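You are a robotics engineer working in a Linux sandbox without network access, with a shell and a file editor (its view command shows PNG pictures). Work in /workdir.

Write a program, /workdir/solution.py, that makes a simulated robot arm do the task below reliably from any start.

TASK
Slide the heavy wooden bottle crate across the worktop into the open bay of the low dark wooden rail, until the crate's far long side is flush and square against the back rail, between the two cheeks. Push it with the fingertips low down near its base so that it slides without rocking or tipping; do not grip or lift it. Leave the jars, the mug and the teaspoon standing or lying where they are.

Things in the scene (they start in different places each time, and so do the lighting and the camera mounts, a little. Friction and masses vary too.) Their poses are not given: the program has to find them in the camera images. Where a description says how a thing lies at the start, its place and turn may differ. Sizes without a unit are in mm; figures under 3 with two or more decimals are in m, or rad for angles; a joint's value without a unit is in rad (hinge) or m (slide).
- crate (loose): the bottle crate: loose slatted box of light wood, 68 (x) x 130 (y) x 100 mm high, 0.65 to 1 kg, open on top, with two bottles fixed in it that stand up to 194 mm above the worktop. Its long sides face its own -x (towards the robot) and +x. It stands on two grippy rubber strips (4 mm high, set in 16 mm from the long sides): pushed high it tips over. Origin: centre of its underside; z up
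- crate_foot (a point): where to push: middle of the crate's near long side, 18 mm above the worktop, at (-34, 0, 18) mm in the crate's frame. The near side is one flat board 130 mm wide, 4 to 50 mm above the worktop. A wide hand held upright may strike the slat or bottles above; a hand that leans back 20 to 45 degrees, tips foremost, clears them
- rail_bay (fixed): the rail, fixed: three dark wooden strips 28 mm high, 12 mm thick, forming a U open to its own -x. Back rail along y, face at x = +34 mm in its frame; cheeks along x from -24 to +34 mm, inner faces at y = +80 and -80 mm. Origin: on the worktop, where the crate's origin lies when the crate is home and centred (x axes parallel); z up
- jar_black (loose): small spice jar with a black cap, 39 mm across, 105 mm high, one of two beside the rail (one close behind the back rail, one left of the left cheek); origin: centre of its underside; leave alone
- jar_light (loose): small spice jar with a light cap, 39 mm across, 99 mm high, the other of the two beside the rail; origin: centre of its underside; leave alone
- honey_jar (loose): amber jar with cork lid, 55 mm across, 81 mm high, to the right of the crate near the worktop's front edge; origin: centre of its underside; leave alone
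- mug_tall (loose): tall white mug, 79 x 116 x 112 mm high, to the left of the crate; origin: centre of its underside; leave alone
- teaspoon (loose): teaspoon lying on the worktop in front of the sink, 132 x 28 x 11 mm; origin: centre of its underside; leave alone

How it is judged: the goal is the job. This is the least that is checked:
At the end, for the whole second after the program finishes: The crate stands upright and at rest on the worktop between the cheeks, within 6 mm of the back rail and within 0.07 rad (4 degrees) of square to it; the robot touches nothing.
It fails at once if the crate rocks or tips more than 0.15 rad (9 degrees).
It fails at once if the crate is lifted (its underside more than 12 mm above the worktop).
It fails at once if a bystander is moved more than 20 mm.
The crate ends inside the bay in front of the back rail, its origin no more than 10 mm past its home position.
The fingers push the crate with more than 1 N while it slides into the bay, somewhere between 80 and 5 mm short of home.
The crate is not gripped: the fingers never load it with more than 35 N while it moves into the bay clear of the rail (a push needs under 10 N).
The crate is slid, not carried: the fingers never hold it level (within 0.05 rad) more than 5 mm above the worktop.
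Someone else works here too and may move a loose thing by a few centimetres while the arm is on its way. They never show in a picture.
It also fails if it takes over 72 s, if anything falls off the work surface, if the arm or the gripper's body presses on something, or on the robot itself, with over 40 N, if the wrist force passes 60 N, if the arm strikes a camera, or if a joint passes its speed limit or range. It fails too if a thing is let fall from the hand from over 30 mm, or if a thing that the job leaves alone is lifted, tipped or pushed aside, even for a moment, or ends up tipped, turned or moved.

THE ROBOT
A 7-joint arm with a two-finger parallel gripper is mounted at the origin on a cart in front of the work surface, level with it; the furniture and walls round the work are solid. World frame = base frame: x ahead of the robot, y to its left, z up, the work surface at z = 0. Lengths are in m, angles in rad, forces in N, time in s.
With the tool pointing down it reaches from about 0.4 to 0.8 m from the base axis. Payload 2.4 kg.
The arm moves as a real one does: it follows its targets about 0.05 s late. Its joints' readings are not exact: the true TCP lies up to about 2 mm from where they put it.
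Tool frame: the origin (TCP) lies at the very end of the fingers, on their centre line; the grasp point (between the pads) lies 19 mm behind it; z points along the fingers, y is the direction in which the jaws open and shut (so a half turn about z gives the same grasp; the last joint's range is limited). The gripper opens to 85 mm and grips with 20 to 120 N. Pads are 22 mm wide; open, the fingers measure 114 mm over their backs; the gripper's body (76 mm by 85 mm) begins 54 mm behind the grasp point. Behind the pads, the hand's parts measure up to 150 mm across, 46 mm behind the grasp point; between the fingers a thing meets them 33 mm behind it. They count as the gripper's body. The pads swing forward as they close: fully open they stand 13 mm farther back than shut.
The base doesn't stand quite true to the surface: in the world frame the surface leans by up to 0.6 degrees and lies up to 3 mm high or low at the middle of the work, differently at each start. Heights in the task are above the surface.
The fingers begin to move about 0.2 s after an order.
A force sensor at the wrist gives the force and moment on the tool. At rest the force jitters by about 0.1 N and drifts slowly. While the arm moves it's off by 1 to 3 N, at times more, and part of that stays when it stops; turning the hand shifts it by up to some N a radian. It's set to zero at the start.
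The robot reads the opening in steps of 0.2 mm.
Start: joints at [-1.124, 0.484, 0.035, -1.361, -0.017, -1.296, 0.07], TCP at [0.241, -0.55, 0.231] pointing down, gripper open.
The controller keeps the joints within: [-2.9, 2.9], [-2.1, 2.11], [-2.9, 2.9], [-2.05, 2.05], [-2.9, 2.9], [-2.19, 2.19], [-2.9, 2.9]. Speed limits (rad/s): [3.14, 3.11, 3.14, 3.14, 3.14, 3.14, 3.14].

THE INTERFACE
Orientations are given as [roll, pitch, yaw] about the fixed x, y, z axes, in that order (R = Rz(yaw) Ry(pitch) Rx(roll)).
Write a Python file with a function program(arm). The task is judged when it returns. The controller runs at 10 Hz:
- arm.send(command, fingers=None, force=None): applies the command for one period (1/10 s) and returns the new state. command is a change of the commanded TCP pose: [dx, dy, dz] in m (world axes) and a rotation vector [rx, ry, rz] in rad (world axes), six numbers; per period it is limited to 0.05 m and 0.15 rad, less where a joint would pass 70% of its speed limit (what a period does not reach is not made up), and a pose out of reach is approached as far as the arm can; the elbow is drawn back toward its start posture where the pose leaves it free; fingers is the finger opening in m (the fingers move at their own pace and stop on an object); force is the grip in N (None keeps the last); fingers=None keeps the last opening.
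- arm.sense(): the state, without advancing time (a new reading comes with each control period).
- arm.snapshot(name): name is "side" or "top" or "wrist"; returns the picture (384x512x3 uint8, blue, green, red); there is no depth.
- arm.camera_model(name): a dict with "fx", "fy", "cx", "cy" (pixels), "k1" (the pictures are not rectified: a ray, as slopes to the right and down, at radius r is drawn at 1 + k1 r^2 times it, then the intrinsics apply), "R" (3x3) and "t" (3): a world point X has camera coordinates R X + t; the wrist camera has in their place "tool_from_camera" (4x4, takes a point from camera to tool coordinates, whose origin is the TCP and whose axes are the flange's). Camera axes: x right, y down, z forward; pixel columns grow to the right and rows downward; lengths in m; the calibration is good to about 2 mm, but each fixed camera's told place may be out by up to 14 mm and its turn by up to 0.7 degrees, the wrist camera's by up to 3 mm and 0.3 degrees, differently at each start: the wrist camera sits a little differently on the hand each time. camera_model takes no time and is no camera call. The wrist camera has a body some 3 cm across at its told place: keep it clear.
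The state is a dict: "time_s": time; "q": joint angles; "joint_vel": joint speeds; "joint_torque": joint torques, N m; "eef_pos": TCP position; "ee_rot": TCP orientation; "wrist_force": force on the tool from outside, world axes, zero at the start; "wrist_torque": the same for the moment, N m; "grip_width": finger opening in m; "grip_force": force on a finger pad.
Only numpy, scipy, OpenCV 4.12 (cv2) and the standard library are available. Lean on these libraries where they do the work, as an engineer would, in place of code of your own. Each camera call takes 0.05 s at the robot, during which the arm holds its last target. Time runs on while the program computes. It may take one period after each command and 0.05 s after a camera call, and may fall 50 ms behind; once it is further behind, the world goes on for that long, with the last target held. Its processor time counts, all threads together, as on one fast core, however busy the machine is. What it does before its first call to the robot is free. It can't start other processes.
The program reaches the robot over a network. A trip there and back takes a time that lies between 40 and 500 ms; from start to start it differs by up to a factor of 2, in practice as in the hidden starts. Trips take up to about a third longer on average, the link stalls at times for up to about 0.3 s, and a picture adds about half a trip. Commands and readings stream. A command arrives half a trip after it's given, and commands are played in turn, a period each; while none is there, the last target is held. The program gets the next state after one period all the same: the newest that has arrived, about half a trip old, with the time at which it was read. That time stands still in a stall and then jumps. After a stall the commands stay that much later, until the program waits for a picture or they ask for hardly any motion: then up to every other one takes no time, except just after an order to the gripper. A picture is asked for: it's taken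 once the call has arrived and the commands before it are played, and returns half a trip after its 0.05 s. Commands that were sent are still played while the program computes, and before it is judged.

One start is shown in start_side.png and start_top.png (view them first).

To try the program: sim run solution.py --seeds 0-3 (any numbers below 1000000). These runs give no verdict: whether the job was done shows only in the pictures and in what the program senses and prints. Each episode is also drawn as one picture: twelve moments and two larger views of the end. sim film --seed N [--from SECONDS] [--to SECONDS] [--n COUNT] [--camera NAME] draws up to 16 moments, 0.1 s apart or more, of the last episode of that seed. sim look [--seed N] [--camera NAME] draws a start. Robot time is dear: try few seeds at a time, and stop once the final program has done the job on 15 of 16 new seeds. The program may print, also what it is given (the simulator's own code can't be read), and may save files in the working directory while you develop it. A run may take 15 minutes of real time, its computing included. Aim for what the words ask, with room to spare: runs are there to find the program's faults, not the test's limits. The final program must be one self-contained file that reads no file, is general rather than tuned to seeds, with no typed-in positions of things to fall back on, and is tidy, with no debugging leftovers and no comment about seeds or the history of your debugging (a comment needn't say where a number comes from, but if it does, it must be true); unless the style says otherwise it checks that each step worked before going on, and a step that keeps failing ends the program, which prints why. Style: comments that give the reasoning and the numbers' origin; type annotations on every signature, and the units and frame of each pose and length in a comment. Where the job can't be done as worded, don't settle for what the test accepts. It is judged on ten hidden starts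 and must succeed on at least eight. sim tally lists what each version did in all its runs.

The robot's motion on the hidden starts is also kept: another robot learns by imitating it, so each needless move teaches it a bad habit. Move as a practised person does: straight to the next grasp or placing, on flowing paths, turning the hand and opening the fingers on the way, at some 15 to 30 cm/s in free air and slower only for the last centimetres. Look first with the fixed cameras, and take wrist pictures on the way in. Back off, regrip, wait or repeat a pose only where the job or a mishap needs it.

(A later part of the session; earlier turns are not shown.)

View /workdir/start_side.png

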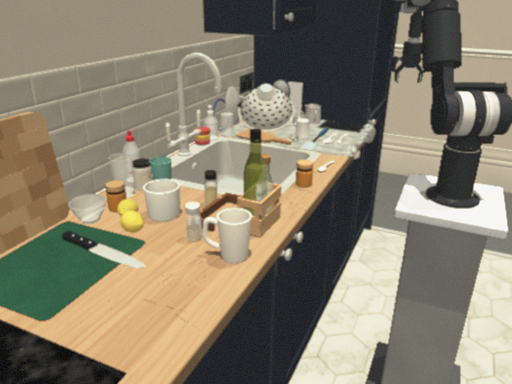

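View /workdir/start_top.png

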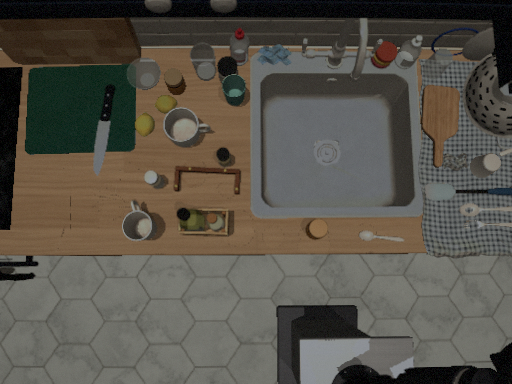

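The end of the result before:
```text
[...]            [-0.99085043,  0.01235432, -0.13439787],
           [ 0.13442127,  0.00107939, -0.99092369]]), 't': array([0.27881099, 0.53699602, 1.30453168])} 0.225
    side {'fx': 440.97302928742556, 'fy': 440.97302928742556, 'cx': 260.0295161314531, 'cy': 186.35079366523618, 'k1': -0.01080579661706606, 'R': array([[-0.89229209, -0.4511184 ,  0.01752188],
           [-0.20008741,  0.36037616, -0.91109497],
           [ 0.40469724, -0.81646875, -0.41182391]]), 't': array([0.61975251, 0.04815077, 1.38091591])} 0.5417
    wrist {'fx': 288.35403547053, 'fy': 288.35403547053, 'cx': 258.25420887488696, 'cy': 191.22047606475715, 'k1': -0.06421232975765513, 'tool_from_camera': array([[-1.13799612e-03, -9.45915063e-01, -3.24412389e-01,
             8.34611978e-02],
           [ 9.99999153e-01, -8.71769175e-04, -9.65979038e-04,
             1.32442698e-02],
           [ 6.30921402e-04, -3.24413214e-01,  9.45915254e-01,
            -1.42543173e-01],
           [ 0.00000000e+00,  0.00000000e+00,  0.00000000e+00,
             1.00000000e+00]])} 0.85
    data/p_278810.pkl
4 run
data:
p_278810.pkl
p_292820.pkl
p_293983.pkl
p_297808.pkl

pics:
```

```bash
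cd /workdir; cat > dev/v.py <<'E'
import pickle,glob,cv2,numpy as np
T=[];S=[]
for f in sorted(glob.glob('data/p_*.pkl')):
    d=pickle.load(open(f,'rb'))
    T.append(cv2.resize(d['top'][120:270,110:290],None,fx=4.5,fy=4.5,interpolation=cv2.INTER_CUBIC))
    S.append(cv2.resize(d['side'][120:270,160:340],None,fx=4.5,fy=4.5,interpolation=cv2.INTER_CUBIC))
    m=d['top_m'];print(f,-m['R'].T@m['t'],-d['side_m']['R'].T@d['side_m']['t'], np.std(d['top'].astype(float)-d['top2']))
g=lambda T:np.vstack([np.hstack(T[:2]),np.hstack(T[2:4])])
cv2.imwrite('pics/t.png',g(T));cv2.imwrite('pics/s.png',g(S));cv2.imwrite('pics/w.png',d['wrist'])
E
python3 dev/v.py; sim look --seed 5; sim look --seed 6 --camera top; ls pics
```

View /workdir/pics/t.png

View /workdir/pics/s.png

View /workdir/pics/w.png

```text
data/p_278810.pkl [0.36009875 0.27074723 1.36562368] [0.00378178 1.38970405 0.60170489] 3.3668935738453696
data/p_292820.pkl [0.37642331 0.28610704 1.35237316] [0.01043706 1.38298759 0.5964105 ] 3.162413058780726
data/p_293983.pkl [0.37716028 0.28669661 1.34007933] [0.03322305 1.39078618 0.6151718 ] 3.2368389774167787
data/p_297808.pkl [0.35693565 0.26506549 1.37559148] [0.03435875 1.38608604 0.61434915] 3.3008154308648523
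picture: /workdir/pics/look_1.png
picture: /workdir/pics/look_2.png
look_1.png
look_2.png
s.png
t.png
w.png
```

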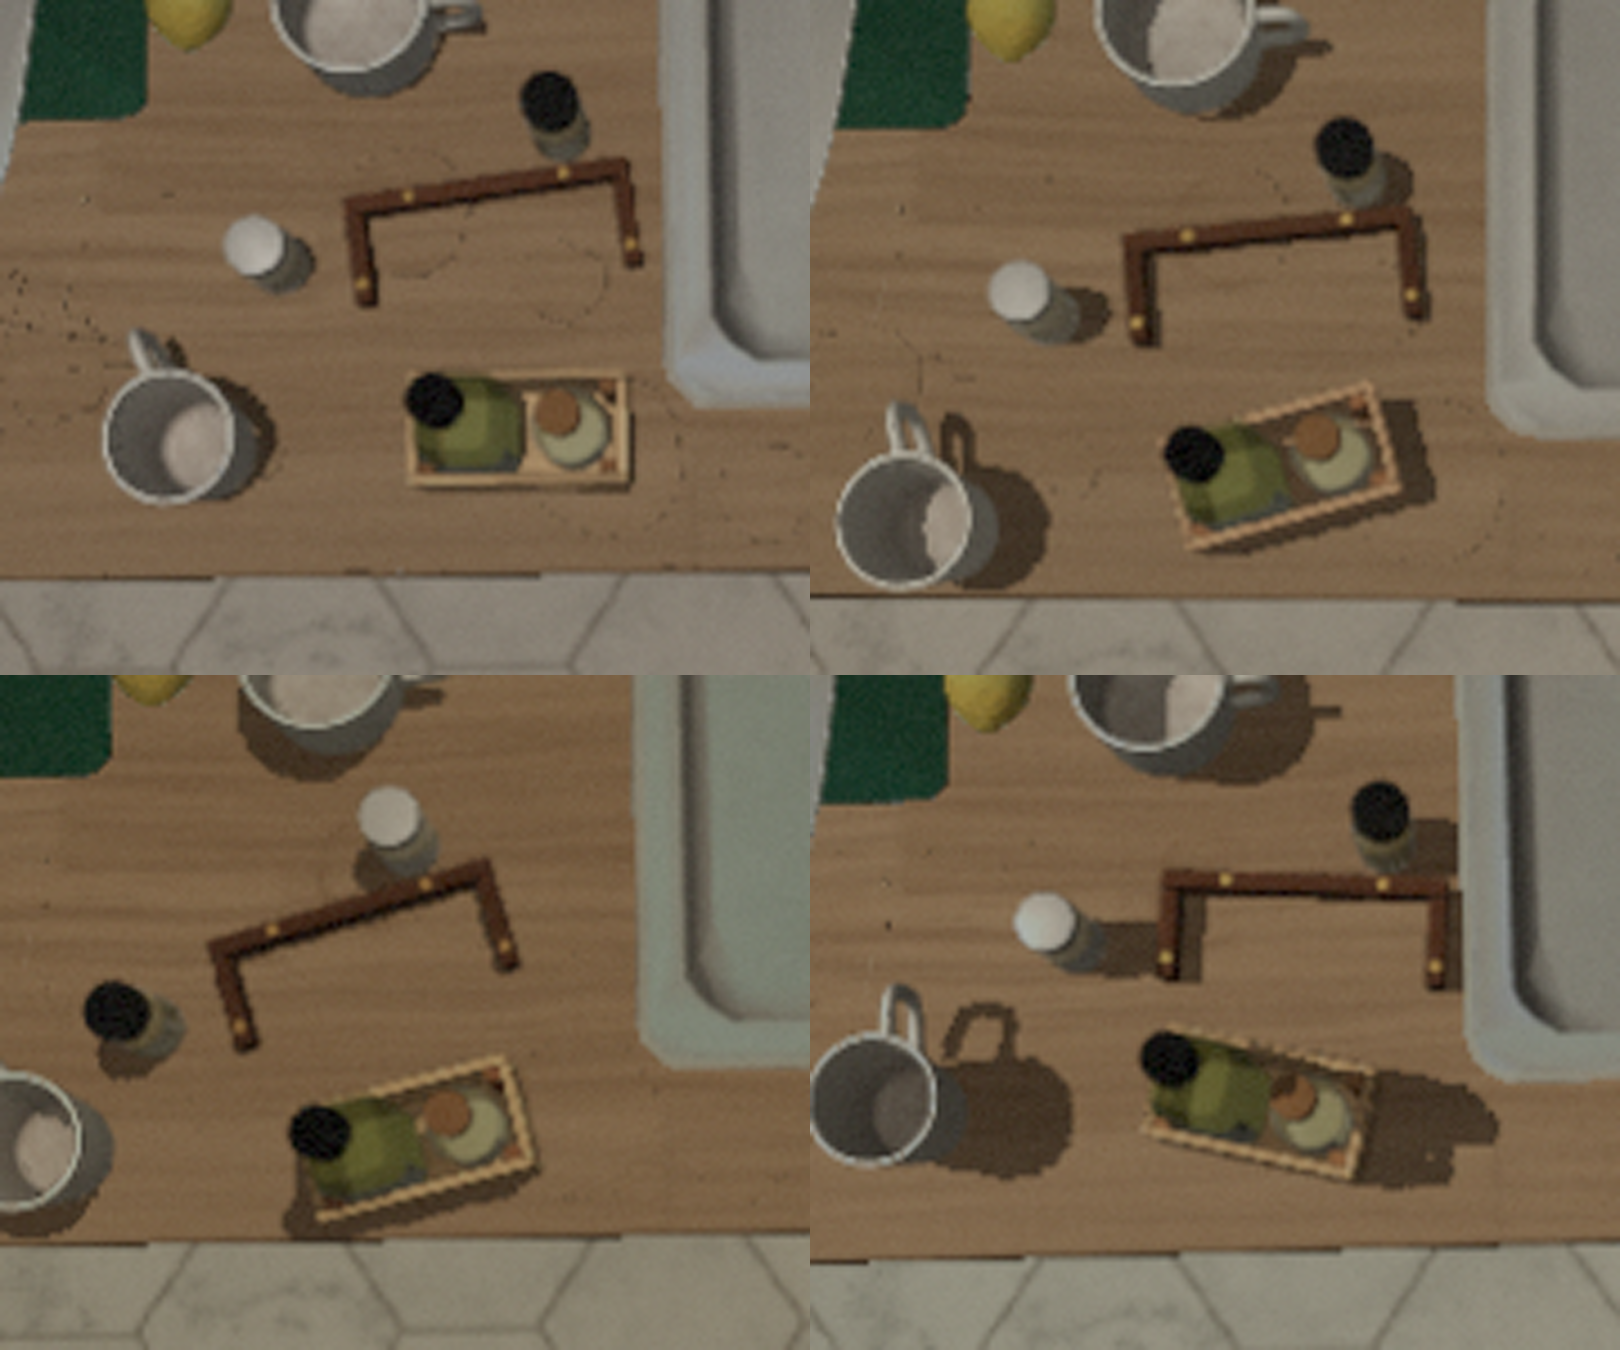

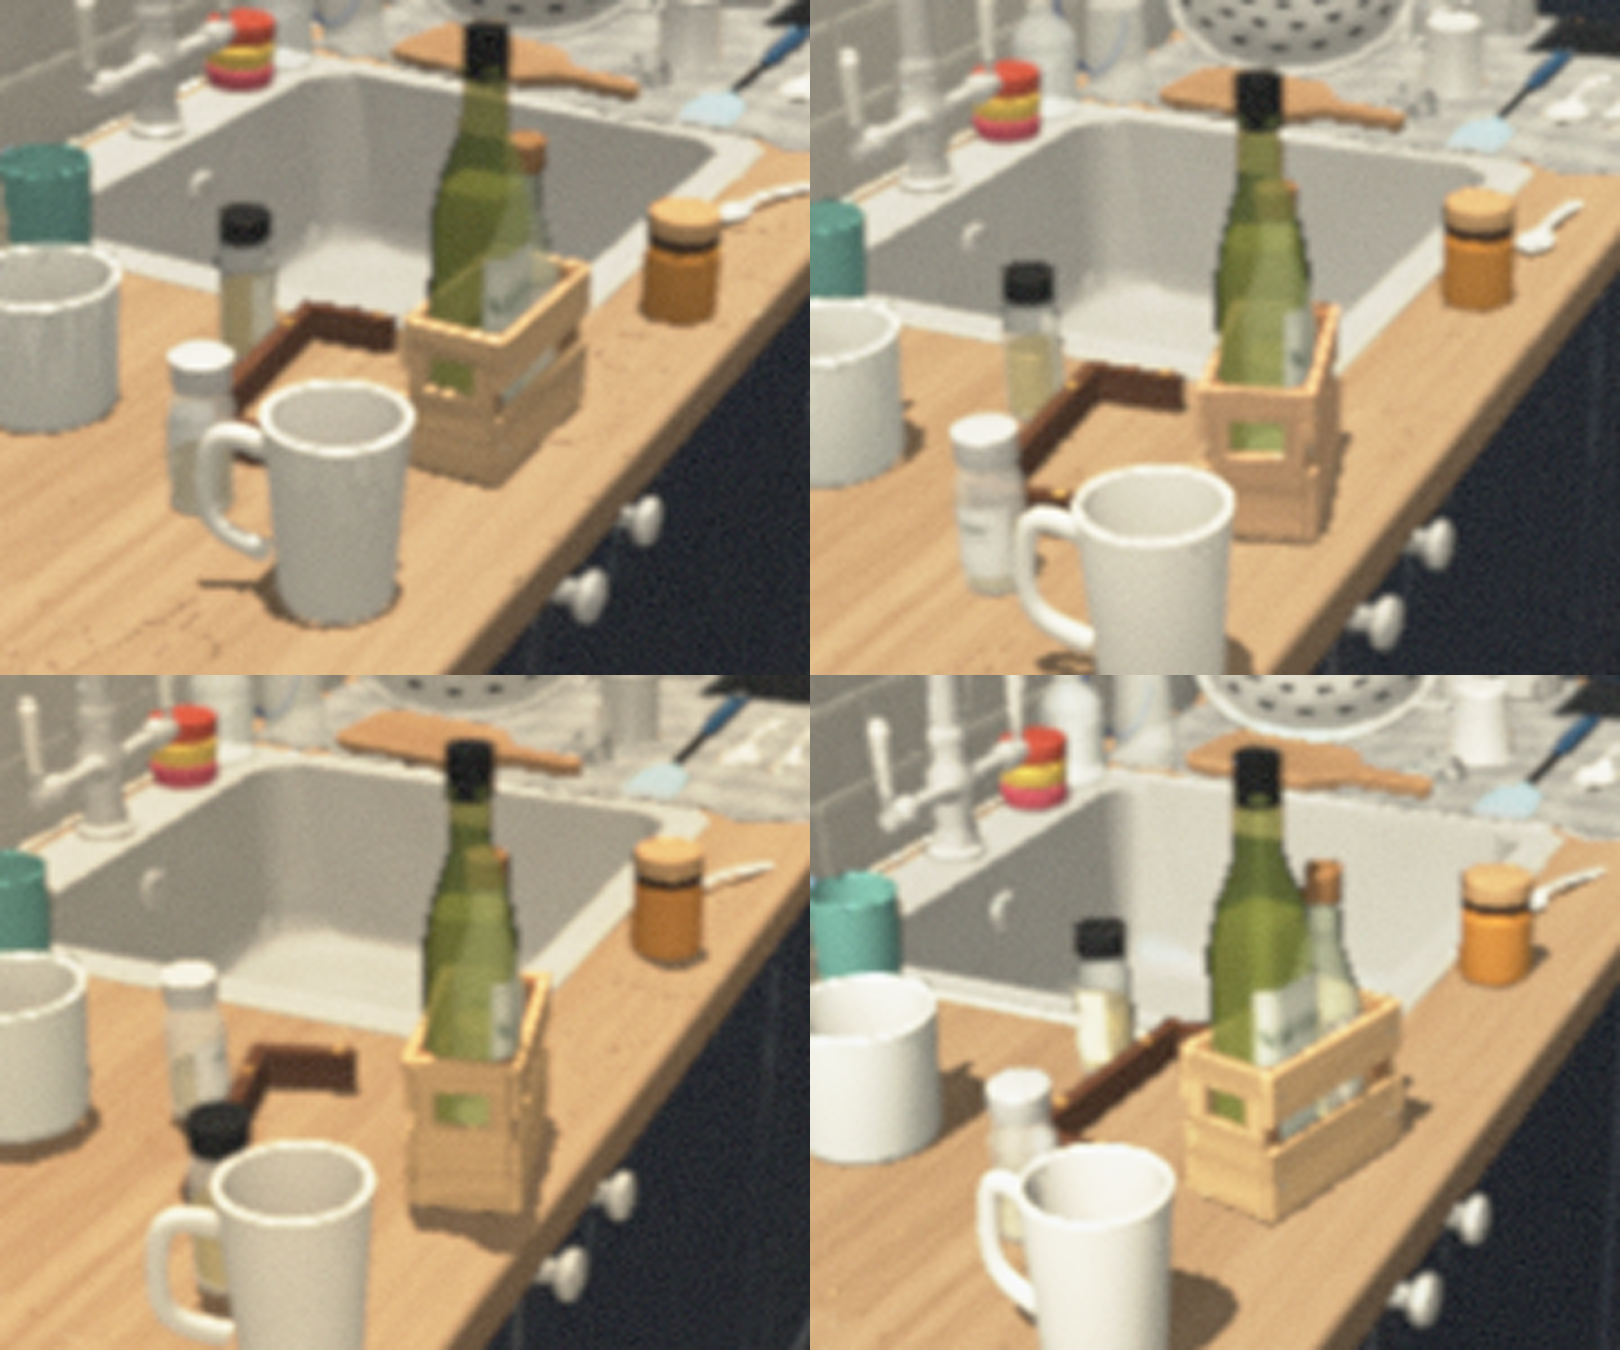

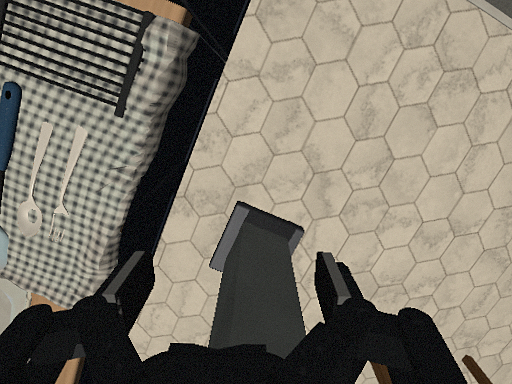

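```bash
cd /workdir; cat > dev/vis0.py <<'E'
import numpy as np, cv2
from scipy.spatial.transform import Rotation as Rot
def project(m,R,t,P):
    c=P@R.T+t; s=c[...,:2]/c[...,2:]; s=s*(1+m['k1']*(s**2).sum(-1,keepdims=True))
    return s*[m['fx'],m['fy']]+[m['cx'],m['cy']]
def rect(img,m,R,t,z,x0,x1,y0,y1,res):
    X,Y=np.meshgrid(np.arange(x0,x1,res),np.arange(y0,y1,res),indexing='ij')
    uv=project(m,R,t,np.stack([X,Y,np.full_like(X,z)],-1)).astype(np.float32)
    return cv2.remap(img,uv[...,0],uv[...,1],cv2.INTER_LINEAR)
def box(x,y,x0,x1,y0,y1,res):
    f=lambda v,a,b:np.clip((np.minimum(v-a,b-v))/res+.5,0,1)
    return f(x,x0,x1)*f(y,y0,y1)
def search(F,tf,half,res,x0,y0):
    n=int(half/res); g=np.arange(-n,n+1)*res; X,Y=np.meshgrid(g,g,indexing='ij'); best=(-9,)
    for a in np.radians(np.arange(-36,37,3)):
        x=np.cos(a)*X+np.sin(a)*Y; y=-np.sin(a)*X+np.cos(a)*Y
        r=cv2.matchTemplate(F,tf(x,y,res).astype(np.float32),cv2.TM_CCORR)
        _,v,_,l=cv2.minMaxLoc(r)
        if v>best[0]: best=(v,x0+(l[1]+n)*res,y0+(l[0]+n)*res,a)
    return best
def bal(a,b): return a/a.sum()-b/b.sum()
def railT(x,y,r):
    U=lambda e:box(x,y,-.024-e,.046+e,-.092-e,.092+e,r)-box(x,y,-.024-e,.034-e,-.08+e,.08-e,r)
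    return bal(U(0),U(.012)-U(.004))
def crateT(x,y,r):
    B=lambda e:box(x,y,-.034-e,.034+e,-.065-e,.065+e,r)
    return np.dstack([bal(B(0)-B(-.005),B(.007)-B(.002)+B(-.007)-B(-.012)),bal(B(-.005),B(.025)-B(.01))])
def top(img,m):
    L=np.log(img.astype(np.float32)+8); red=L[...,2]-L[...,1]; lum=L[...,1:].mean(-1)
    res=.0025; a=(.3,.85,.1,.8)
    r=search(rect(red,m,m['R'],m['t'],.028,*a,res),railT,.115,res,a[0],a[2])
    c=search(rect(np.dstack([lum,-red]),m,m['R'],m['t'],.1,*a,res),crateT,.11,res,a[0],a[2])
    return r,c
if __name__=='__main__':
    import pickle,glob,time
    for f in sorted(glob.glob('data/p_*.pkl')):
        d=pickle.load(open(f,'rb')); t=time.time(); r,c=top(d['top'],d['top_m']); print(np.round(r,3),np.round(c,3),time.time()-t)
E
python3 dev/vis0.py
```

View /workdir/pics/look_1.png

```text
[0.18  0.59  0.388 0.157] [ 0.389  0.688  0.612 -0.052] 0.28519511222839355
[0.166 0.585 0.428 0.105] [0.387 0.702 0.625 0.   ] 0.27794361114501953
[0.174 0.54  0.478 0.262] [0.422 0.68  0.638 0.   ] 0.26953697204589844
[ 0.192  0.588  0.4   -0.052] [0.401 0.705 0.63  0.052] 0.2871425151824951
```

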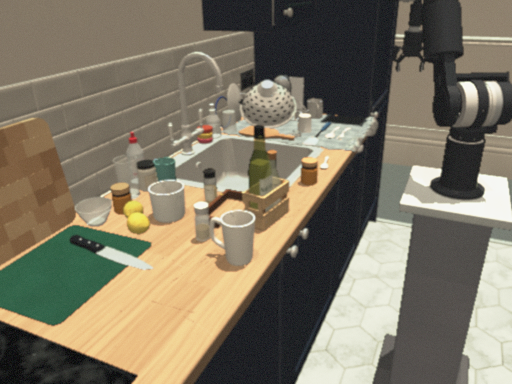

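```bash
cd /workdir; python3 - <<'E'
s=open('dev/vis0.py').read()
s=s.replace("""    c=search(rect(np.dstack([lum,-red]),m,m['R'],m['t'],.1,*a,res),crateT,.11,res,a[0],a[2])""","""    a=(r[1]-.33,r[1]+.07,r[2]-.23,r[2]+.23); grn=2*L[...,1]-L[...,0]-L[...,2]
    c=search(rect(np.dstack([lum,.5*grn]),m,m['R'],m['t'],.1,*a,res),crateT,.11,res,a[0],a[2])""")
open('dev/vis0.py','w').write(s)
E
python3 dev/vis0.py
(sed '/^if __name__/,$d' dev/vis0.py; cat <<'E'
import pickle
from scipy.interpolate import CubicSpline
def handR(yaw,lean): return Rot.from_euler('z',yaw)*Rot.from_euler('y',-lean)*Rot.from_euler('x',np.pi)
def program(arm):
    log=[];pics=[]
    s=arm.sense(); P=[s['eef_pos'].copy(),Rot.from_euler('xyz',s['ee_rot'])]
    def snap(n):
        im=arm.snapshot(n); pics.append((n,im,arm.camera_model(n),arm.sense())); return im
    def go(p,R,f=None):
        s=arm.send(np.r_[p-P[0],(R*P[1].inv()).as_rotvec()],fingers=f); P[0]=p;P[1]=R; log.append((p,R.as_quat(),s)); return s
    def line(p,R,T,f=None):
        p0,R0=P; rv=(R*R0.inv()).as_rotvec(); n=int(T*10)
        for i in range(1,n+1):
            u=i/n;u=u*u*(3-2*u); s=go(p0+(p-p0)*u,Rot.from_rotvec(rv*u)*R0,f)
    r,c=top(snap('top'),arm.camera_model('top')); print(r,c)
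    cx=np.array([np.cos(c[3]),np.sin(c[3]),0]); cy=np.array([-cx[1],cx[0],0]); C=np.array([c[1],c[2],0]); Z=np.array([0,0,1.])
    look=C-.04*cx-.13*cy+.27*Z
    p0=P[0].copy(); a0=np.arctan2(p0[1],p0[0]);a1=np.arctan2(look[1],look[0]);r0=np.hypot(*p0[:2]);r1=np.hypot(*look[:2])
    for i in range(1,41):
        u=i/40;u=u*u*(3-2*u);a=a0+(a1-a0)*u;rr=r0+(r1-r0)*u
        go(np.array([rr*np.cos(a),rr*np.sin(a),p0[2]+(look[2]-p0[2])*u]),handR(-1.158+(c[3]+1.158)*u,.35*u*u),.07)
    snap('wrist');snap('top')
    line(C-.10*cx-.03*cy+.15*Z,handR(c[3],.55),1.5); snap('wrist')
    line(C-.11*cx+.06*Z,handR(c[3],.7),1.5); snap('wrist')
    line(C-.09*cx+.03*Z,handR(c[3],.7),1.); snap('wrist');snap('top');snap('side')
    s=arm.sense();print(s['q'],s['eef_pos']-P[0],s['wrist_force'])
    pickle.dump((log,pics),open(f'data/e_{int(abs(arm.camera_model("top")["t"][0])*1e6)}.pkl','wb'))
E
) > dev/explore.py; sim run dev/explore.py --seeds 0-1
```

```text
[0.18  0.59  0.388 0.157] [0.34  0.472 0.373 0.   ] 0.31833791732788086
[0.166 0.585 0.428 0.105] [0.377 0.47  0.418 0.262] 0.30368876457214355
[0.174 0.54  0.478 0.262] [0.382 0.432 0.455 0.209] 0.2530040740966797
[ 0.192  0.588  0.4   -0.052] [ 0.344  0.488  0.435 -0.262] 0.27010607719421387
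seed 0: ran (12.28 s, 0.07 s of it while the program computed)
  peaks (forces smoothed over 0.04 s; joint_speed as a share of its limit): {'wrist_N': 1.23, 'joint_speed': 0.68}
  printed:
    (0.1664331555366516, 0.585, 0.4275, np.float64(0.10471975511965978)) (0.37718868255615234, 0.47, 0.4175, np.float64(0.2617993877991494))
    [ 1.75964363  0.92237658 -0.78127228 -2.02291466  0.52671488  0.01595835
      0.54897411] [ 0.00011733 -0.00024962  0.00048852] [-7.00869038 -4.47004808 -3.62804598]
seed 1: ran (11.65 s, 0.07 s of it while the program computed)
  peaks (forces smoothed over 0.04 s; joint_speed as a share of its limit): {'wrist_N': 0.79, 'joint_speed': 0.54}
  printed:
    (0.17387655377388, 0.54, 0.47750000000000004, np.float64(0.2617993877991494)) (0.38166558742523193, 0.4325, 0.45500000000000007, np.float64(0.20943951023931956))
    [ 1.90915716  0.99141534 -0.81397821 -2.00974431 -0.11705284 -0.07115602
      1.37691696] [ 0.00032313 -0.00047561  0.00084512] [-1.95038888  5.80303832  2.52589591]
seed 0 drawn, picture: /workdir/pics/film_6_0.png
seed 1 drawn, picture: /workdir/pics/film_6_1.png
2 run
```

```bash
cd /workdir; cat > dev/v2.py <<'E'
import pickle,glob,cv2,numpy as np
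np.set_printoptions(precision=3,suppress=True,linewidth=200)
for k,f in enumerate(sorted(glob.glob('data/e_*.pkl'))):
    log,pics=pickle.load(open(f,'rb'))
    W=[cv2.resize(p[1],None,fx=1.7,fy=1.7,interpolation=cv2.INTER_CUBIC) for p in pics if p[0]=='wrist']
    cv2.imwrite(f'pics/w{k}.png',np.vstack([np.hstack(W[:2]),np.hstack(W[2:])]))
    cv2.imwrite(f'pics/o{k}.png',np.hstack([p[1] for p in pics[1:] if p[0]!='wrist']))
    for p,q,s in log[::3]: print(round(s['time_s'],2),p,s['eef_pos'],s['q'],s['wrist_force'])
E
python3 dev/v2.py
```

View /workdir/pics/w0.png

View /workdir/pics/w1.png

View /workdir/pics/film_6_0.png

View /workdir/pics/o0.png

```text
0.44 [ 0.242 -0.549  0.231] [ 0.241 -0.55   0.231] [-1.124  0.486  0.035 -1.361 -0.017 -1.297  0.07 ] [-0.132 -0.056  0.033]
0.74 [ 0.266 -0.536  0.232] [ 0.244 -0.549  0.231] [-1.12   0.484  0.036 -1.361 -0.017 -1.296  0.072] [-1.253 -0.321 -0.302]
1.04 [ 0.312 -0.507  0.234] [ 0.272 -0.532  0.233] [-1.076  0.475  0.053 -1.371 -0.025 -1.295  0.087] [-0.509  0.655  0.339]
1.34 [ 0.371 -0.46   0.237] [ 0.322 -0.5    0.235] [-0.996  0.459  0.08  -1.388 -0.037 -1.292  0.112] [-1.991  0.541 -1.629]
1.64 [ 0.435 -0.393  0.24 ] [ 0.383 -0.45   0.238] [-0.887  0.437  0.115 -1.413 -0.052 -1.283  0.146] [-1.227  0.206  1.947]
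1.94 [ 0.492 -0.307  0.244] [ 0.446 -0.379  0.242] [-0.754  0.406  0.154 -1.448 -0.068 -1.266  0.187] [-1.152 -0.3   -0.724]
2.24 [ 0.535 -0.208  0.249] [ 0.501 -0.291  0.246] [-0.605  0.368  0.195 -1.494 -0.084 -1.238  0.232] [-3.288 -1.32  -0.094]
2.54 [ 0.558 -0.101  0.253] [ 0.541 -0.189  0.25 ] [-0.446  0.324  0.234 -1.548 -0.101 -1.199  0.28 ] [-7.16  -1.148 -0.286]
2.84 [0.561 0.003 0.258] [ 0.561 -0.082  0.255] [-0.282  0.275  0.27  -1.609 -0.118 -1.149  0.33 ] [-6.166 -1.814 -0.672]
3.14 [0.547 0.098 0.261] [0.56  0.021 0.259] [-0.121  0.224  0.3   -1.673 -0.136 -1.092  0.381] [-6.84  -2.195 -0.982]
3.44 [0.522 0.176 0.265] [0.543 0.113 0.263] [ 0.033  0.175  0.321 -1.735 -0.157 -1.033  0.432] [-7.705 -3.02  -0.237]
3.74 [0.495 0.234 0.268] [0.517 0.188 0.266] [ 0.173  0.132  0.332 -1.791 -0.179 -0.977  0.481] [-8.132 -4.133 -2.116]
4.04 [0.473 0.269 0.269] [0.489 0.244 0.269] [ 0.293  0.1    0.333 -1.834 -0.201 -0.931  0.523] [-8.306 -4.199 -1.244]
4.34 [0.465 0.282 0.27 ] [0.47  0.275 0.271] [ 0.384  0.083  0.313 -1.859 -0.217 -0.901  0.552] [-8.878 -4.869 -2.996]
5.37 [0.456 0.29  0.258] [0.465 0.283 0.271] [ 0.436  0.083  0.278 -1.862 -0.223 -0.889  0.561] [-8.418 -4.612 -1.912]
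5.67 [0.435 0.31  0.228] [0.454 0.293 0.254] [ 0.511  0.084  0.24  -1.918 -0.267 -0.82   0.638] [-6.747 -4.729 -1.449]
5.97 [0.411 0.334 0.192] [0.431 0.315 0.223] [ 0.646  0.095  0.188 -2.021 -0.389 -0.693  0.828] [-6.592 -4.561 -1.043]
6.27 [0.39  0.354 0.162] [0.407 0.336 0.187] [ 1.163  0.211 -0.27  -2.048 -0.465 -0.54   1.009] [-8.636 -5.584 -3.092]
6.57 [0.381 0.363 0.15 ] [0.387 0.356 0.159] [ 1.55   0.376 -0.618 -2.048 -0.366 -0.404  1.055] [-8.551 -5.486 -3.718]
7.23 [0.379 0.365 0.141] [0.381 0.363 0.15 ] [ 1.64   0.439 -0.7   -2.047 -0.29  -0.358  1.038] [-7.634 -3.771 -3.442]
7.53 [0.375 0.372 0.118] [0.379 0.366 0.139] [ 1.711  0.519 -0.776 -2.047 -0.17  -0.301  0.973] [-6.984 -3.875 -3.343]
7.83 [0.37  0.38  0.092] [0.375 0.373 0.115] [ 1.795  0.66  -0.857 -2.047  0.079 -0.211  0.825] [-7.019 -3.945 -3.328]
8.13 [0.366 0.386 0.069] [0.369 0.381 0.088] [ 1.841  0.785 -0.882 -2.047  0.328 -0.132  0.675] [-7.527 -4.712 -3.826]
8.43 [0.364 0.389 0.06 ] [0.367 0.386 0.069] [ 1.862  0.866 -0.879 -2.046  0.486 -0.074  0.587] [-7.603 -4.93  -3.875]
9.1 [0.368 0.39  0.054] [0.364 0.39  0.061] [ 1.867  0.889 -0.87  -2.046  0.53  -0.053  0.565] [-7.336 -4.485 -3.87 ]
9.4 [0.376 0.392 0.041] [0.369 0.39  0.052] [ 1.837  0.896 -0.844 -2.042  0.53  -0.033  0.56 ] [-7.634 -4.458 -3.401]
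9.7 [0.383 0.394 0.031] [0.378 0.392 0.039] [ 1.789  0.912 -0.805 -2.031  0.529 -0.003  0.553] [-6.731 -4.55  -4.168]
0.38 [ 0.242 -0.548  0.23 ] [ 0.241 -0.549  0.23 ] [-1.124  0.486  0.035 -1.362 -0.017 -1.297  0.07 ] [ 0.019  0.067 -0.063]
0.68 [ 0.267 -0.535  0.231] [ 0.247 -0.546  0.231] [-1.114  0.482  0.037 -1.365 -0.018 -1.294  0.075] [-0.602  0.245 -0.773]
0.98 [ 0.315 -0.503  0.234] [ 0.281 -0.526  0.233] [-1.06   0.471  0.056 -1.376 -0.027 -1.293  0.097] [ 0.457 -0.246  0.124]
1.28 [ 0.377 -0.452  0.237] [ 0.336 -0.488  0.235] [-0.969  0.452  0.085 -1.397 -0.039 -1.288  0.134] [0.852 1.056 0.581]
1.58 [ 0.442 -0.379  0.24 ] [ 0.4   -0.43   0.239] [-0.847  0.425  0.121 -1.428 -0.054 -1.277  0.182] [ 0.413  2.365 -1.469]
1.88 [ 0.498 -0.286  0.244] [ 0.463 -0.349  0.243] [-0.701  0.39   0.161 -1.47  -0.071 -1.257  0.24 ] [0.592 2.716 2.108]
2.18 [ 0.537 -0.179  0.249] [ 0.514 -0.251  0.247] [-0.539  0.348  0.203 -1.522 -0.089 -1.227  0.304] [ 3.131  3.467 -0.243]
2.48 [ 0.555 -0.066  0.253] [ 0.546 -0.141  0.251] [-0.366  0.299  0.243 -1.582 -0.108 -1.186  0.373] [ 3.079  3.275 -0.27 ]
2.78 [0.549 0.043 0.257] [ 0.555 -0.028  0.256] [-0.19   0.247  0.281 -1.647 -0.131 -1.137  0.446] [1.734 4.602 3.066]
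3.08 [0.525 0.139 0.261] [0.543 0.078 0.26 ] [-0.016  0.194  0.312 -1.714 -0.158 -1.084  0.523] [ 0.904  4.719 -0.659]
3.38 [0.491 0.217 0.265] [0.514 0.169 0.264] [ 0.149  0.144  0.336 -1.777 -0.19  -1.031  0.6  ] [0.793 3.84  0.555]
3.68 [0.457 0.274 0.268] [0.479 0.24  0.267] [ 0.297  0.102  0.349 -1.831 -0.224 -0.984  0.674] [-0.112  6.029 -0.691]
3.98 [0.43  0.308 0.269] [0.445 0.29  0.27 ] [ 0.422  0.073  0.35  -1.872 -0.257 -0.949  0.736] [-0.817  7.004  0.773]
4.28 [0.42 0.32 0.27] [0.424 0.316 0.271] [ 0.513  0.059  0.33  -1.893 -0.279 -0.928  0.775] [-0.187  6.828  1.366]
5.15 [0.412 0.328 0.258] [0.42  0.321 0.271] [ 0.565  0.062  0.291 -1.894 -0.288 -0.917  0.79 ] [0.546 5.828 2.6  ]
5.45 [0.392 0.35  0.228] [0.407 0.335 0.251] [ 0.651  0.072  0.258 -1.953 -0.355 -0.846  0.899] [0.411 5.684 1.538]
5.75 [0.369 0.375 0.192] [0.385 0.359 0.218] [ 0.82   0.108  0.181 -2.036 -0.497 -0.738  1.115] [0.798 6.806 1.359]
6.05 [0.349 0.396 0.162] [0.362 0.382 0.182] [ 1.274  0.233 -0.212 -2.045 -0.587 -0.615  1.31 ] [-0.452  5.278  3.058]
6.35 [0.341 0.405 0.15 ] [0.344 0.401 0.156] [ 1.546  0.355 -0.443 -2.045 -0.597 -0.519  1.424] [-2.266  6.369  1.19 ]
6.93 [0.339 0.408 0.141] [0.341 0.405 0.15 ] [ 1.607  0.391 -0.499 -2.045 -0.585 -0.488  1.449] [-0.948  5.915  2.491]
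7.23 [0.335 0.414 0.118] [0.339 0.409 0.136] [ 1.716  0.479 -0.612 -2.045 -0.536 -0.416  1.46 ] [-1.059  5.201  1.729]
7.53 [0.331 0.423 0.092] [0.334 0.417 0.111] [ 1.847  0.636 -0.744 -2.045 -0.415 -0.302  1.45 ] [-1.821  5.571  2.236]
7.83 [0.327 0.429 0.069] [0.329 0.424 0.084] [ 1.929  0.79  -0.815 -2.045 -0.287 -0.205  1.436] [-2.763  6.543  3.056]
8.13 [0.325 0.432 0.06 ] [0.326 0.43  0.065] [ 1.97   0.892 -0.84  -2.043 -0.215 -0.148  1.443] [-1.653  6.033  2.209]
8.72 [0.329 0.433 0.054] [0.325 0.432 0.061] [ 1.978  0.915 -0.845 -2.039 -0.188 -0.134  1.436] [-2.404  5.585  2.451]
9.03 [0.338 0.435 0.041] [0.332 0.433 0.051] [ 1.954  0.942 -0.835 -2.03  -0.166 -0.112  1.418] [-2.068  5.015  1.881]
9.32 [0.344 0.436 0.031] [0.341 0.435 0.037] [ 1.923  0.975 -0.82  -2.018 -0.142 -0.083  1.398] [-2.162  6.002  2.455]
```

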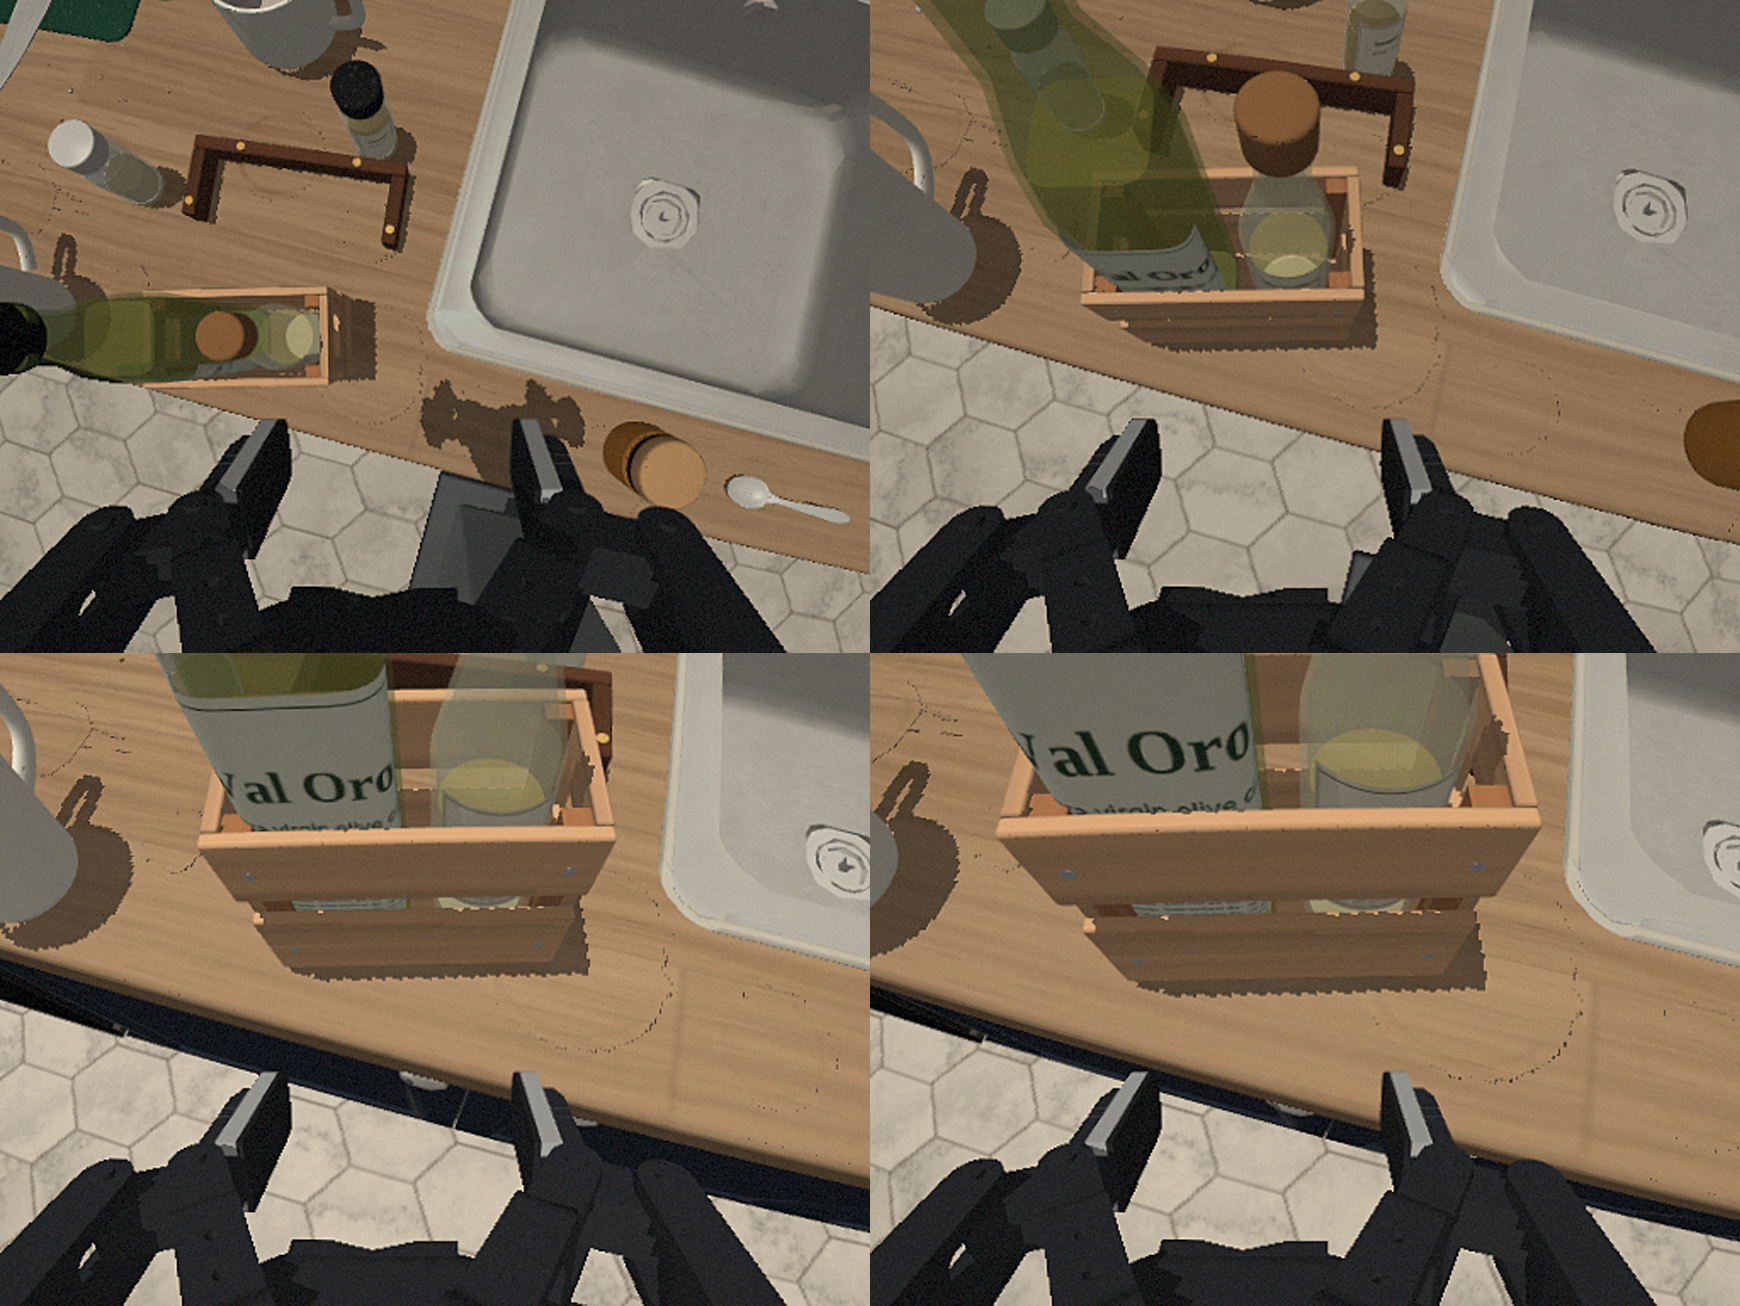

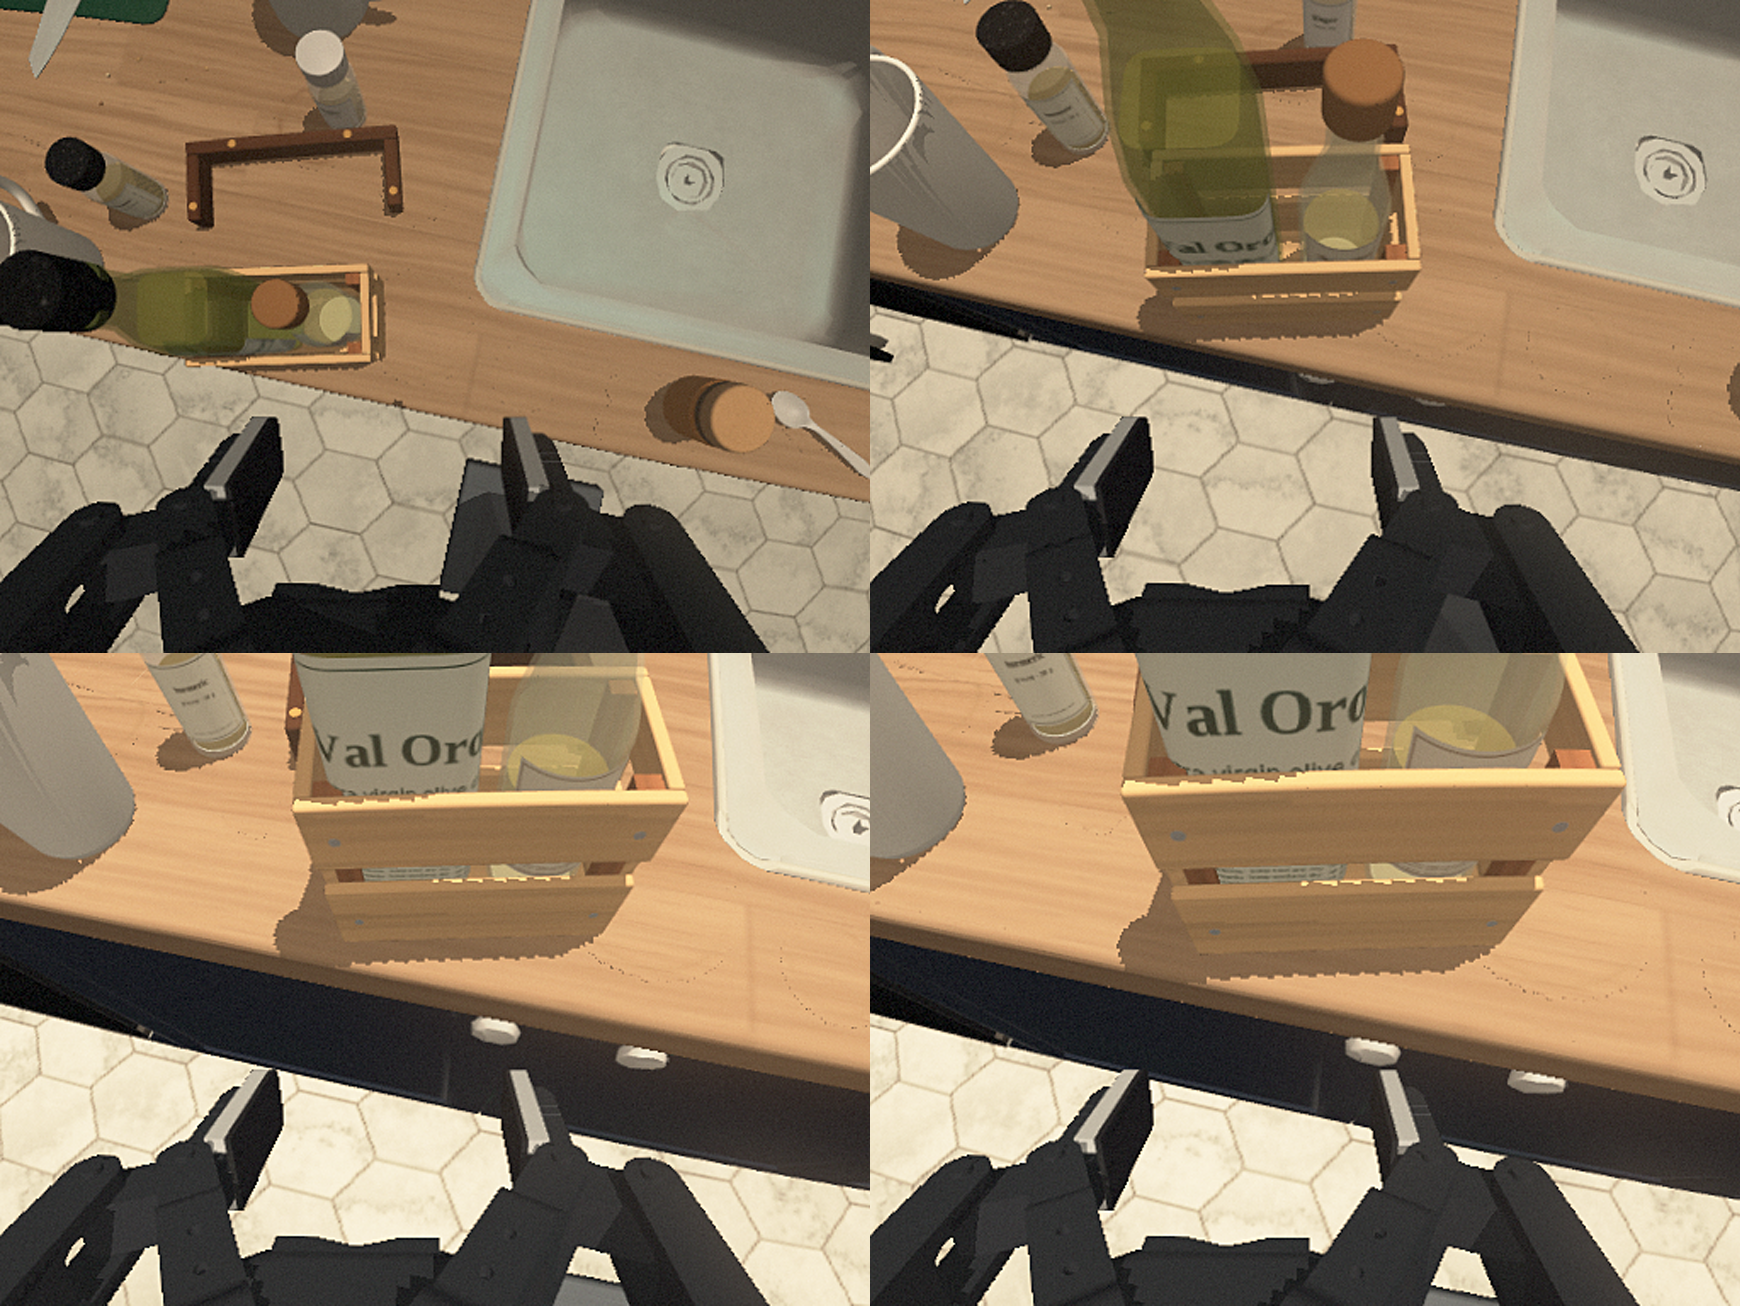

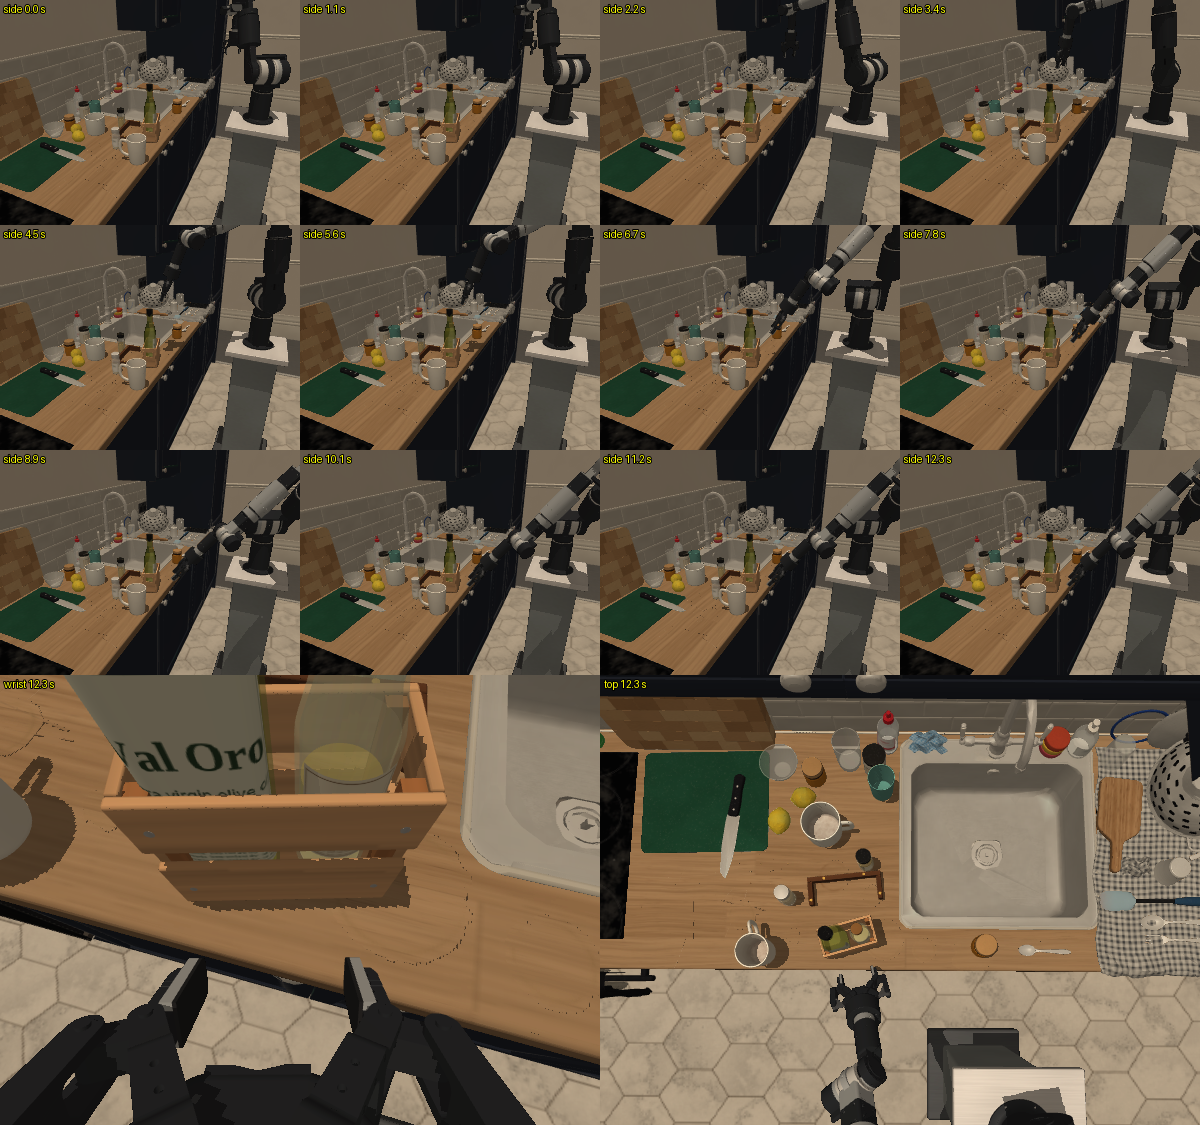

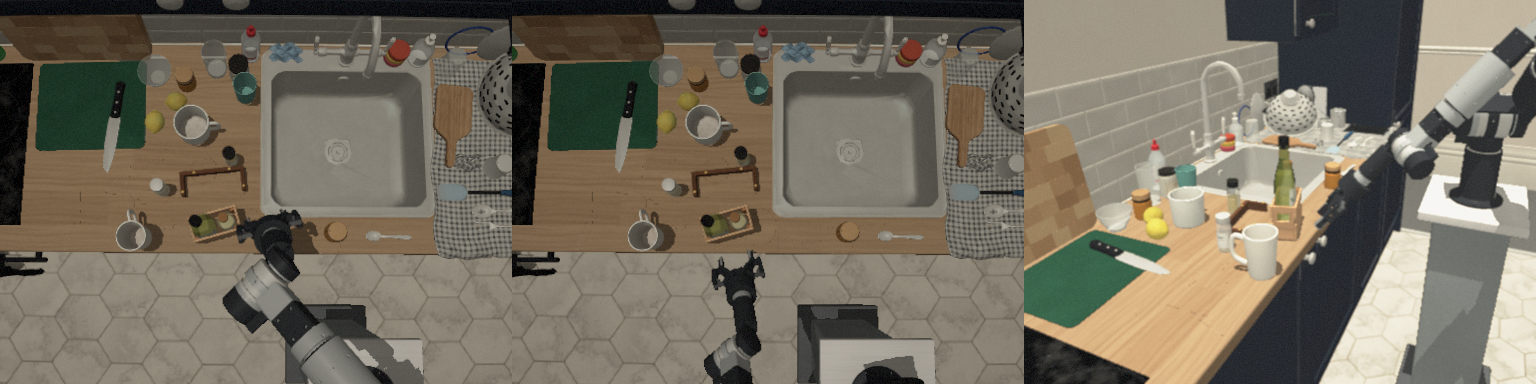

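```bash
cd /workdir; cat > dev/kin.py <<'E'
import pickle,glob,numpy as np
from scipy.spatial.transform import Rotation as Rot
from scipy.optimize import least_squares
import itertools
np.set_printoptions(precision=4,suppress=True,linewidth=200)
Q=[];P=[];R=[]
for f in sorted(glob.glob('data/e_*.pkl')):
    for p,q,s in pickle.load(open(f,'rb'))[0]: Q.append(s['q']);P.append(s['eef_pos']);R.append(s['ee_rot'])
Q=np.array(Q);P=np.array(P);R=Rot.from_euler('xyz',R)
best=[]
for sg in itertools.product([1,-1],repeat=6):
    ax=np.array([[0,0,1],[0,sg[0],0],[0,0,sg[1]],[0,sg[2],0],[0,0,sg[3]],[0,sg[4],0],[0,0,sg[5]]],float)
    r=Rot.identity(len(Q))
    for i in range(7): r=r*Rot.from_rotvec(Q[:,i:i+1]*ax[i])
    d=r.inv()*R; best.append(((d*d.mean().inv()).magnitude().mean(),sg,d.mean().as_rotvec(),ax))
best.sort(key=lambda b:b[0]); print(best[0][:3],best[1][:2]); ax=best[0][3]
r=Rot.identity(len(Q));A=[np.tile(np.array([0,0,1.])[None,:,None],(len(Q),1,1))]
for i in range(7):
    r=r*Rot.from_rotvec(Q[:,i:i+1]*ax[i]); M=r.as_matrix()
    A.append(M[:,:,[0,1]] if i in(0,2,4) else M[:,:,[0,2]] if i<6 else M[:,:,:2])
A=np.concatenate(A,2).reshape(-1,15); x=np.linalg.lstsq(A,P.ravel(),rcond=1e-5)[0]; print(x,np.std(A@x-P.ravel()))
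E
python3 dev/kin.py
cat > dev/tri.py <<'E'
import pickle,glob,numpy as np,cv2
d=pickle.load(open('data/p_278810.pkl','rb'))
def ray(m,uv):
    K=np.array([[m['fx'],0,m['cx']],[0,m['fy'],m['cy']],[0,0,1]]);s=cv2.undistortPoints(np.array([[uv]],float),K,np.array([m['k1'],0,0,0]))[0,0]
    v=m['R'].T@np.r_[s,1];return -m['R'].T@m['t'],v/np.linalg.norm(v)
def tri(a,b):
    rs=[ray(d['top_m'],(110+a[0]/4.5-.4,120+a[1]/4.5-.4)),ray(d['side_m'],(160+b[0]/4.5-.4,120+b[1]/4.5-.4))]
    M=[np.eye(3)-np.outer(v,v) for o,v in rs];return np.linalg.solve(sum(M),sum(m@o for m,(o,v) in zip(M,rs)))
print('green cap',tri((432,400),(487,26)),'cork',tri((556,411),(528,135)),'rim corner',tri((408,487),(503,345)),'white jar',tri((253,243),(201,355)))
E
python3 dev/tri.py
```

```text
(np.float64(7.786721310801844e-16), (1, 1, -1, 1, -1, 1), array([0.   , 0.   , 3.141])) (np.float64(0.39600313216796834), (1, 1, -1, -1, -1, 1))
[ 0.2676 -0.      0.0764 -0.      0.4399 -0.     -0.0644 -0.      0.4066 -0.     -0.0463 -0.      0.3143 -0.     -0.    ] 2.0535630985956195e-16
green cap [0.47160111 0.40081311 0.27873494] cork [0.47172181 0.34173753 0.19507778] rim corner [0.43839163 0.43627417 0.09989714] white jar [0.58627106 0.53119827 0.09877519]
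```

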